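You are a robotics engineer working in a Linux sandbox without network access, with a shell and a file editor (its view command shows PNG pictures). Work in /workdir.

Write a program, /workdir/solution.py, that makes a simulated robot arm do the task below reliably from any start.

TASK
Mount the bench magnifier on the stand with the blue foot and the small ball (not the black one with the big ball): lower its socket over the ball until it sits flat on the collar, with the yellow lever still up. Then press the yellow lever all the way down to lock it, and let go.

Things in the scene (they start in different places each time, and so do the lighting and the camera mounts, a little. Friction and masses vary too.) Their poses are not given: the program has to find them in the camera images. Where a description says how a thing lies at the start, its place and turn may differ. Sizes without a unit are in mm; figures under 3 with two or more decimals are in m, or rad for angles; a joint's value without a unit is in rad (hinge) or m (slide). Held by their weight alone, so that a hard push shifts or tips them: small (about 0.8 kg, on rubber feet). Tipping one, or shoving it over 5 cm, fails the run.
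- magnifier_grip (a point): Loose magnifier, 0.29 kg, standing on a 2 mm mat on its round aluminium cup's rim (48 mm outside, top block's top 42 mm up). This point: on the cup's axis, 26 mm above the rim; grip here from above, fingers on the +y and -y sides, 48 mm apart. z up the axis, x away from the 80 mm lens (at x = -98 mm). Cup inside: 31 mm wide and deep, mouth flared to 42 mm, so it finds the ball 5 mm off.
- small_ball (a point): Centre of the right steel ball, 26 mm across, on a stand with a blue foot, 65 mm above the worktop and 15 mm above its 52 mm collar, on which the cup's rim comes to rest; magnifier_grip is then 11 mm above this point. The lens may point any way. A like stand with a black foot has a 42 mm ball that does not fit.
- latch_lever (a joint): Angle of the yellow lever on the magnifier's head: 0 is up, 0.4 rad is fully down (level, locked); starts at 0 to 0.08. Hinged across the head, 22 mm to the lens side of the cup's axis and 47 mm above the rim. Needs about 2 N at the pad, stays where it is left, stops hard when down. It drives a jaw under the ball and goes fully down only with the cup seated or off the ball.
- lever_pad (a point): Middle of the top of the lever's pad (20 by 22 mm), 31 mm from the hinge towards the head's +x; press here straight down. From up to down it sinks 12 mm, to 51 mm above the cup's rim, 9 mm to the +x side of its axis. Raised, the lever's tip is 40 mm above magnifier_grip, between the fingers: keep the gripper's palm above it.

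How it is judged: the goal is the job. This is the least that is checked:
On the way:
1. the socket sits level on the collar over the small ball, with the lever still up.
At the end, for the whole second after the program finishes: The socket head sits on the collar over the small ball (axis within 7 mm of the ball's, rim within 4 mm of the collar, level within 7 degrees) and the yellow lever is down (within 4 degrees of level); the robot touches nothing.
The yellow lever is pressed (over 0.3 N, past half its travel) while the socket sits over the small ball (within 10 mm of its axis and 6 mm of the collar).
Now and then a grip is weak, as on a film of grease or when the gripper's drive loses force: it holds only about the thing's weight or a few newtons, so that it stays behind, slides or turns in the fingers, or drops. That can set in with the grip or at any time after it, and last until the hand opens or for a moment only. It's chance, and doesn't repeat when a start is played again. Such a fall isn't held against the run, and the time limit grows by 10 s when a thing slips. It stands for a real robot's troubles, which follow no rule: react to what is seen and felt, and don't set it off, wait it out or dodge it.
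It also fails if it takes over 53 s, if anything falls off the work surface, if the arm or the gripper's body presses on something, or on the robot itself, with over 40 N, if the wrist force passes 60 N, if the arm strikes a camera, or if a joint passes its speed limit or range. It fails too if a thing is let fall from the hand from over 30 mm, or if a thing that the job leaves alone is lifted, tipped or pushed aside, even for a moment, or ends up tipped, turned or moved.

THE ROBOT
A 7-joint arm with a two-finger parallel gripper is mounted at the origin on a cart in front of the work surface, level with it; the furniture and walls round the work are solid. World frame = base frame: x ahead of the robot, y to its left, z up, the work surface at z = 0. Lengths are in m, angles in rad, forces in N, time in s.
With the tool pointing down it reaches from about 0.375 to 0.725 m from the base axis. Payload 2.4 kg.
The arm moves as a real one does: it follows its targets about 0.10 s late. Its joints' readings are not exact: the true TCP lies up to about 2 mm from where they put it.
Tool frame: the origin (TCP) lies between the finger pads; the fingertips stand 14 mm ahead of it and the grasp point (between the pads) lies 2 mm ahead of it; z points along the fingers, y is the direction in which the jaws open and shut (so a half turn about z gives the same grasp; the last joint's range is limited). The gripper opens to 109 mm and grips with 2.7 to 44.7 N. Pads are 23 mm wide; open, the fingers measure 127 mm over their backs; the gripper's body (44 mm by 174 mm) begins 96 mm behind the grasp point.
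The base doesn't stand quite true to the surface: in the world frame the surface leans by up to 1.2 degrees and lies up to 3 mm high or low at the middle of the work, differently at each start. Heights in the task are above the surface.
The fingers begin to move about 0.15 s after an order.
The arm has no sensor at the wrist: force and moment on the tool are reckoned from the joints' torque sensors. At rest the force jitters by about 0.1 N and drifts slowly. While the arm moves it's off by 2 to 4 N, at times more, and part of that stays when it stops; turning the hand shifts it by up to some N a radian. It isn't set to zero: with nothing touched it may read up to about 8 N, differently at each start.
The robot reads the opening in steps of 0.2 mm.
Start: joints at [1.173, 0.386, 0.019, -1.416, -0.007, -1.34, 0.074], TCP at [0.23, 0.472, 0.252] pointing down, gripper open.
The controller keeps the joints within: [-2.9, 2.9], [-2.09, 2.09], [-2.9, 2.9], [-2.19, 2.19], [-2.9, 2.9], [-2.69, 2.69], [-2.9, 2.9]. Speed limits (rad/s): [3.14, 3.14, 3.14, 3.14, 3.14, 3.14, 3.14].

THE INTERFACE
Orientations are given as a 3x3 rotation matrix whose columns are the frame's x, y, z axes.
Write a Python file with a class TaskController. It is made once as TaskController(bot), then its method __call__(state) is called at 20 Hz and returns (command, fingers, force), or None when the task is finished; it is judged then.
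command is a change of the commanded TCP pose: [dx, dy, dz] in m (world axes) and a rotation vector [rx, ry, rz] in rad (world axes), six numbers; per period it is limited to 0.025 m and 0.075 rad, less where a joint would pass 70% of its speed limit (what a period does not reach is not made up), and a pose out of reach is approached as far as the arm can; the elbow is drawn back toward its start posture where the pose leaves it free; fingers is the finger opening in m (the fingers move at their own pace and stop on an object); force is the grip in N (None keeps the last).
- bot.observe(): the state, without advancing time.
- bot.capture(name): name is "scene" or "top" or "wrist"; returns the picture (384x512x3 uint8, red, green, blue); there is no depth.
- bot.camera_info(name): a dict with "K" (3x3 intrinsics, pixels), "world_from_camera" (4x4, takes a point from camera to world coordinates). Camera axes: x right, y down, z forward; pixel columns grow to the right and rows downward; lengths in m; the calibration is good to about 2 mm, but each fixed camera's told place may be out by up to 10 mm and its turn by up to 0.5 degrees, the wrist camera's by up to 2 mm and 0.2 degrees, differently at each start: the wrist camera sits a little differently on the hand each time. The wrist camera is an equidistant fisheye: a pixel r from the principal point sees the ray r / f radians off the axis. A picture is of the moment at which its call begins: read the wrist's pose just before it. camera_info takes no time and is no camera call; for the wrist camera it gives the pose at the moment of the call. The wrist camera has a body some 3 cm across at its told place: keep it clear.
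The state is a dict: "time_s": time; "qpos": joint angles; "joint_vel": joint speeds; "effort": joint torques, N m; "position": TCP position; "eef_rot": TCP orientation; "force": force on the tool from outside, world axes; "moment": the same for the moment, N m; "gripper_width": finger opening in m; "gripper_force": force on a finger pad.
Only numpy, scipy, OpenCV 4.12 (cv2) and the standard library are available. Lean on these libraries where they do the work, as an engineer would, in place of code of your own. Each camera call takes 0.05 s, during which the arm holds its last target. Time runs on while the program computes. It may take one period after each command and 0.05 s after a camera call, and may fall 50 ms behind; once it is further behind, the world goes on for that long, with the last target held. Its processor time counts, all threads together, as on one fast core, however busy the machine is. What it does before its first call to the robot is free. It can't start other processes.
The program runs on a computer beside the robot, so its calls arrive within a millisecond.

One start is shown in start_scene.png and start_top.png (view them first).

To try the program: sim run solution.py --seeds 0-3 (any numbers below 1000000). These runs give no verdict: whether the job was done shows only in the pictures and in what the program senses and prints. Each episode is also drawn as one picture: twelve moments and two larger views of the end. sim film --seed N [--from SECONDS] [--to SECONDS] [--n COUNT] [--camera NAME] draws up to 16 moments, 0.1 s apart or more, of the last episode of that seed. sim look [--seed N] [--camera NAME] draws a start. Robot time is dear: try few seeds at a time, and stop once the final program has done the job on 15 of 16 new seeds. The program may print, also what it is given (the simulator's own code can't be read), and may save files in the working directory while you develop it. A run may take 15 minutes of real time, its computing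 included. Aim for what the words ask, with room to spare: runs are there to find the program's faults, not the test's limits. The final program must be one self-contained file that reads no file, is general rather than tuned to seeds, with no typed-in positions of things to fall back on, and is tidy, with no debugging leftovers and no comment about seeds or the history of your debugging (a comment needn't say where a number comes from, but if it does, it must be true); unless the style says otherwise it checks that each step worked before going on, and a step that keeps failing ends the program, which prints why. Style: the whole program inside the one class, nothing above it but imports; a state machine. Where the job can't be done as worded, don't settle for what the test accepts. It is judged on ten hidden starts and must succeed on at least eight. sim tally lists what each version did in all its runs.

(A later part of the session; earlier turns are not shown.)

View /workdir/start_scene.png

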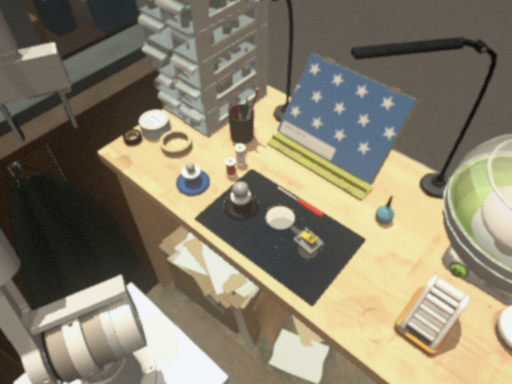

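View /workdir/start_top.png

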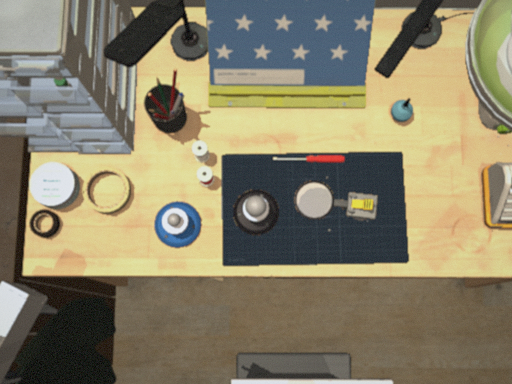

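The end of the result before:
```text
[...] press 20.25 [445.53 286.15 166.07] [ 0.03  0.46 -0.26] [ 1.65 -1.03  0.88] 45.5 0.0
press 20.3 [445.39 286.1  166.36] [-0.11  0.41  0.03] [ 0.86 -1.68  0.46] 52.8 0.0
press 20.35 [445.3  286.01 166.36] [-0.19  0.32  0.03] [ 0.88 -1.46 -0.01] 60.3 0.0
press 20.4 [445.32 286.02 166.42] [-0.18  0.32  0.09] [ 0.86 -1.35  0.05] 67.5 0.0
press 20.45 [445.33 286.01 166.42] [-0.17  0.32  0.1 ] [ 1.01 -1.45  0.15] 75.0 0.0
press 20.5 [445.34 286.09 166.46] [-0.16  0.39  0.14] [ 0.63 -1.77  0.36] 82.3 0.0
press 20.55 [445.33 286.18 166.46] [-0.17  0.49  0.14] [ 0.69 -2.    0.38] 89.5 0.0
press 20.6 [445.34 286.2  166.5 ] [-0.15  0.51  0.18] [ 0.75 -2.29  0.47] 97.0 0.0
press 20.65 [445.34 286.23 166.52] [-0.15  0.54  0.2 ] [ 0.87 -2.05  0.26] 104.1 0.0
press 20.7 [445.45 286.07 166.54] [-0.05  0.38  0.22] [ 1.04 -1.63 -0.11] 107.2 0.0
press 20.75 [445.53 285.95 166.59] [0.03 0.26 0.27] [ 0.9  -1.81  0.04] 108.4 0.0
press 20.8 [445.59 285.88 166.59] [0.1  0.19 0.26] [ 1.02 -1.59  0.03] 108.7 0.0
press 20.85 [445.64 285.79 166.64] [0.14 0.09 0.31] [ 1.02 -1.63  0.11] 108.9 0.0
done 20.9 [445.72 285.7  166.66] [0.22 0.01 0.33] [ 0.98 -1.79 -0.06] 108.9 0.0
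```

```bash
cd /workdir; sim film --seed 0 --from 8.4 --to 9.9 --n 16 --camera wrist
```

```text
picture: /workdir/pics/part_0_0.png
```

View /workdir/pics/part_0_0.png

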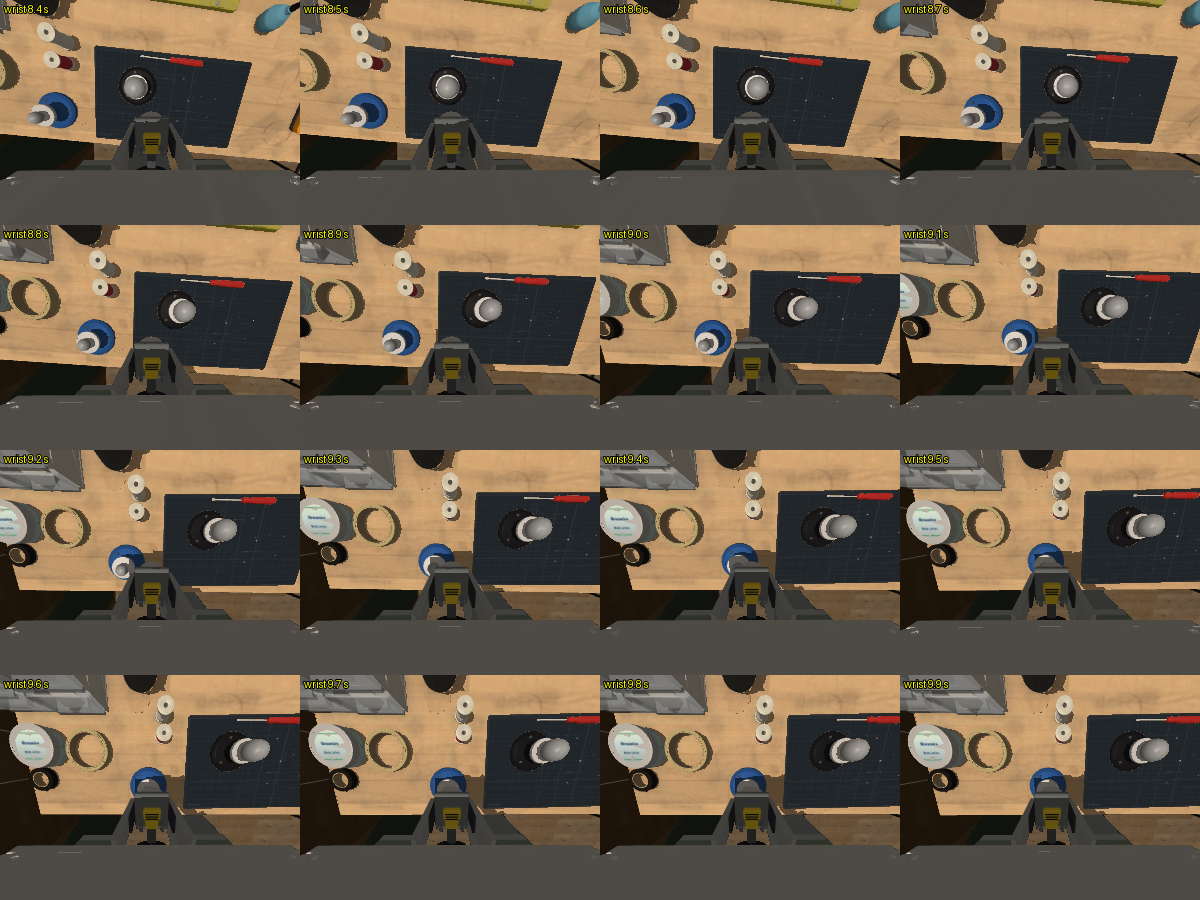

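```bash
cd /workdir; cat > probe.py <<'E'
import numpy as np, cv2, pickle
class TaskController:
    def __init__(s,bot):
        st=bot.observe(); d={}
        for c in ('scene','top','wrist'): d[c]=(bot.camera_info(c),bot.capture(c))
        n=int(d['top'][0]['K'][0,2]*1e6)%10000; print(n)
        pickle.dump((st,d),open(f'/workdir/d/s{n}.pkl','wb'))
    def __call__(s,st): return None
E
sim run probe.py --seeds 3,9,12,13 | grep -v peaks
sed -i "s#s.id=len(glob.glob('/workdir/d/r\*.pkl'))#s.id=int(bot.camera_info('top')['K'][0,2]*1e6)%10000#" wrap.txt
python3 -c "
import glob,pickle,numpy as np,cv2
F=sorted(glob.glob('d/s*.pkl'));print(F)
cv2.imwrite('d/m.png',np.vstack([np.hstack([cv2.resize(pickle.load(open(f,'rb'))[1][c][1][:192,:,::-1],None,fx=1.5,fy=1.5) for c in('top','scene')]) for f in F]))"
```

View /workdir/d/m.png

```text
seed 3: ran (1.45 s)
  printed:
    5565
seed 9: ran (1.45 s)
  printed:
    5565
seed 12: ran (1.45 s)
  printed:
    5565
seed 13: ran (1.45 s)
  printed:
    5565
4 run
['d/s5565.pkl']
```

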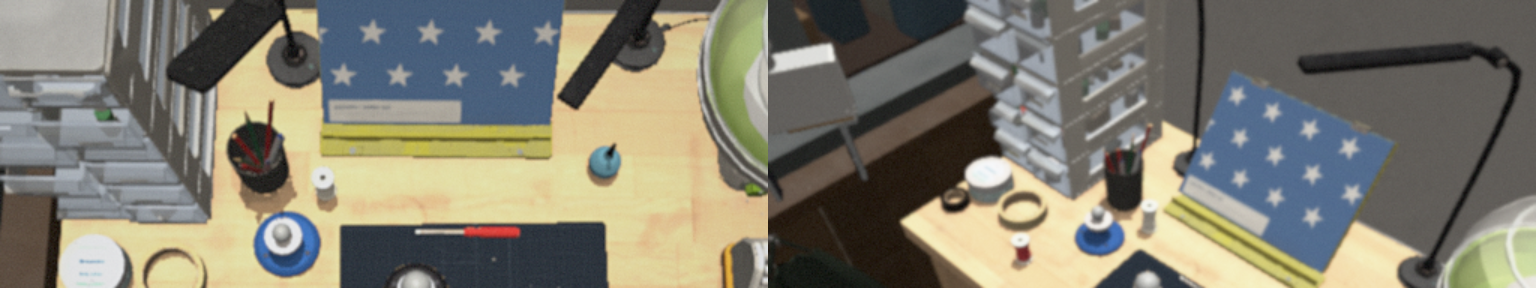

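```bash
cd /workdir; sed -i "s#\['K'\]\[0,2\]#['world_from_camera'][0,3]#" wrap.txt probe.py; sim run probe.py --seeds 3,12 | grep -v peaks
python3 -c "
import glob,pickle,numpy as np,cv2
F=sorted(glob.glob('d/s*.pkl'));print(F)
cv2.imwrite('d/m.png',np.vstack([np.hstack([cv2.resize(pickle.load(open(f,'rb'))[1][c][1][:192,:384,::-1],None,fx=2,fy=2) for c in('top','scene')]) for f in F]))"
```

View /workdir/d/m.png

```text
seed 3: ran (1.45 s)
  printed:
    7356
seed 12: ran (1.45 s)
  printed:
    3248
2 run
['d/s3248.pkl', 'd/s5565.pkl', 'd/s7356.pkl']
```

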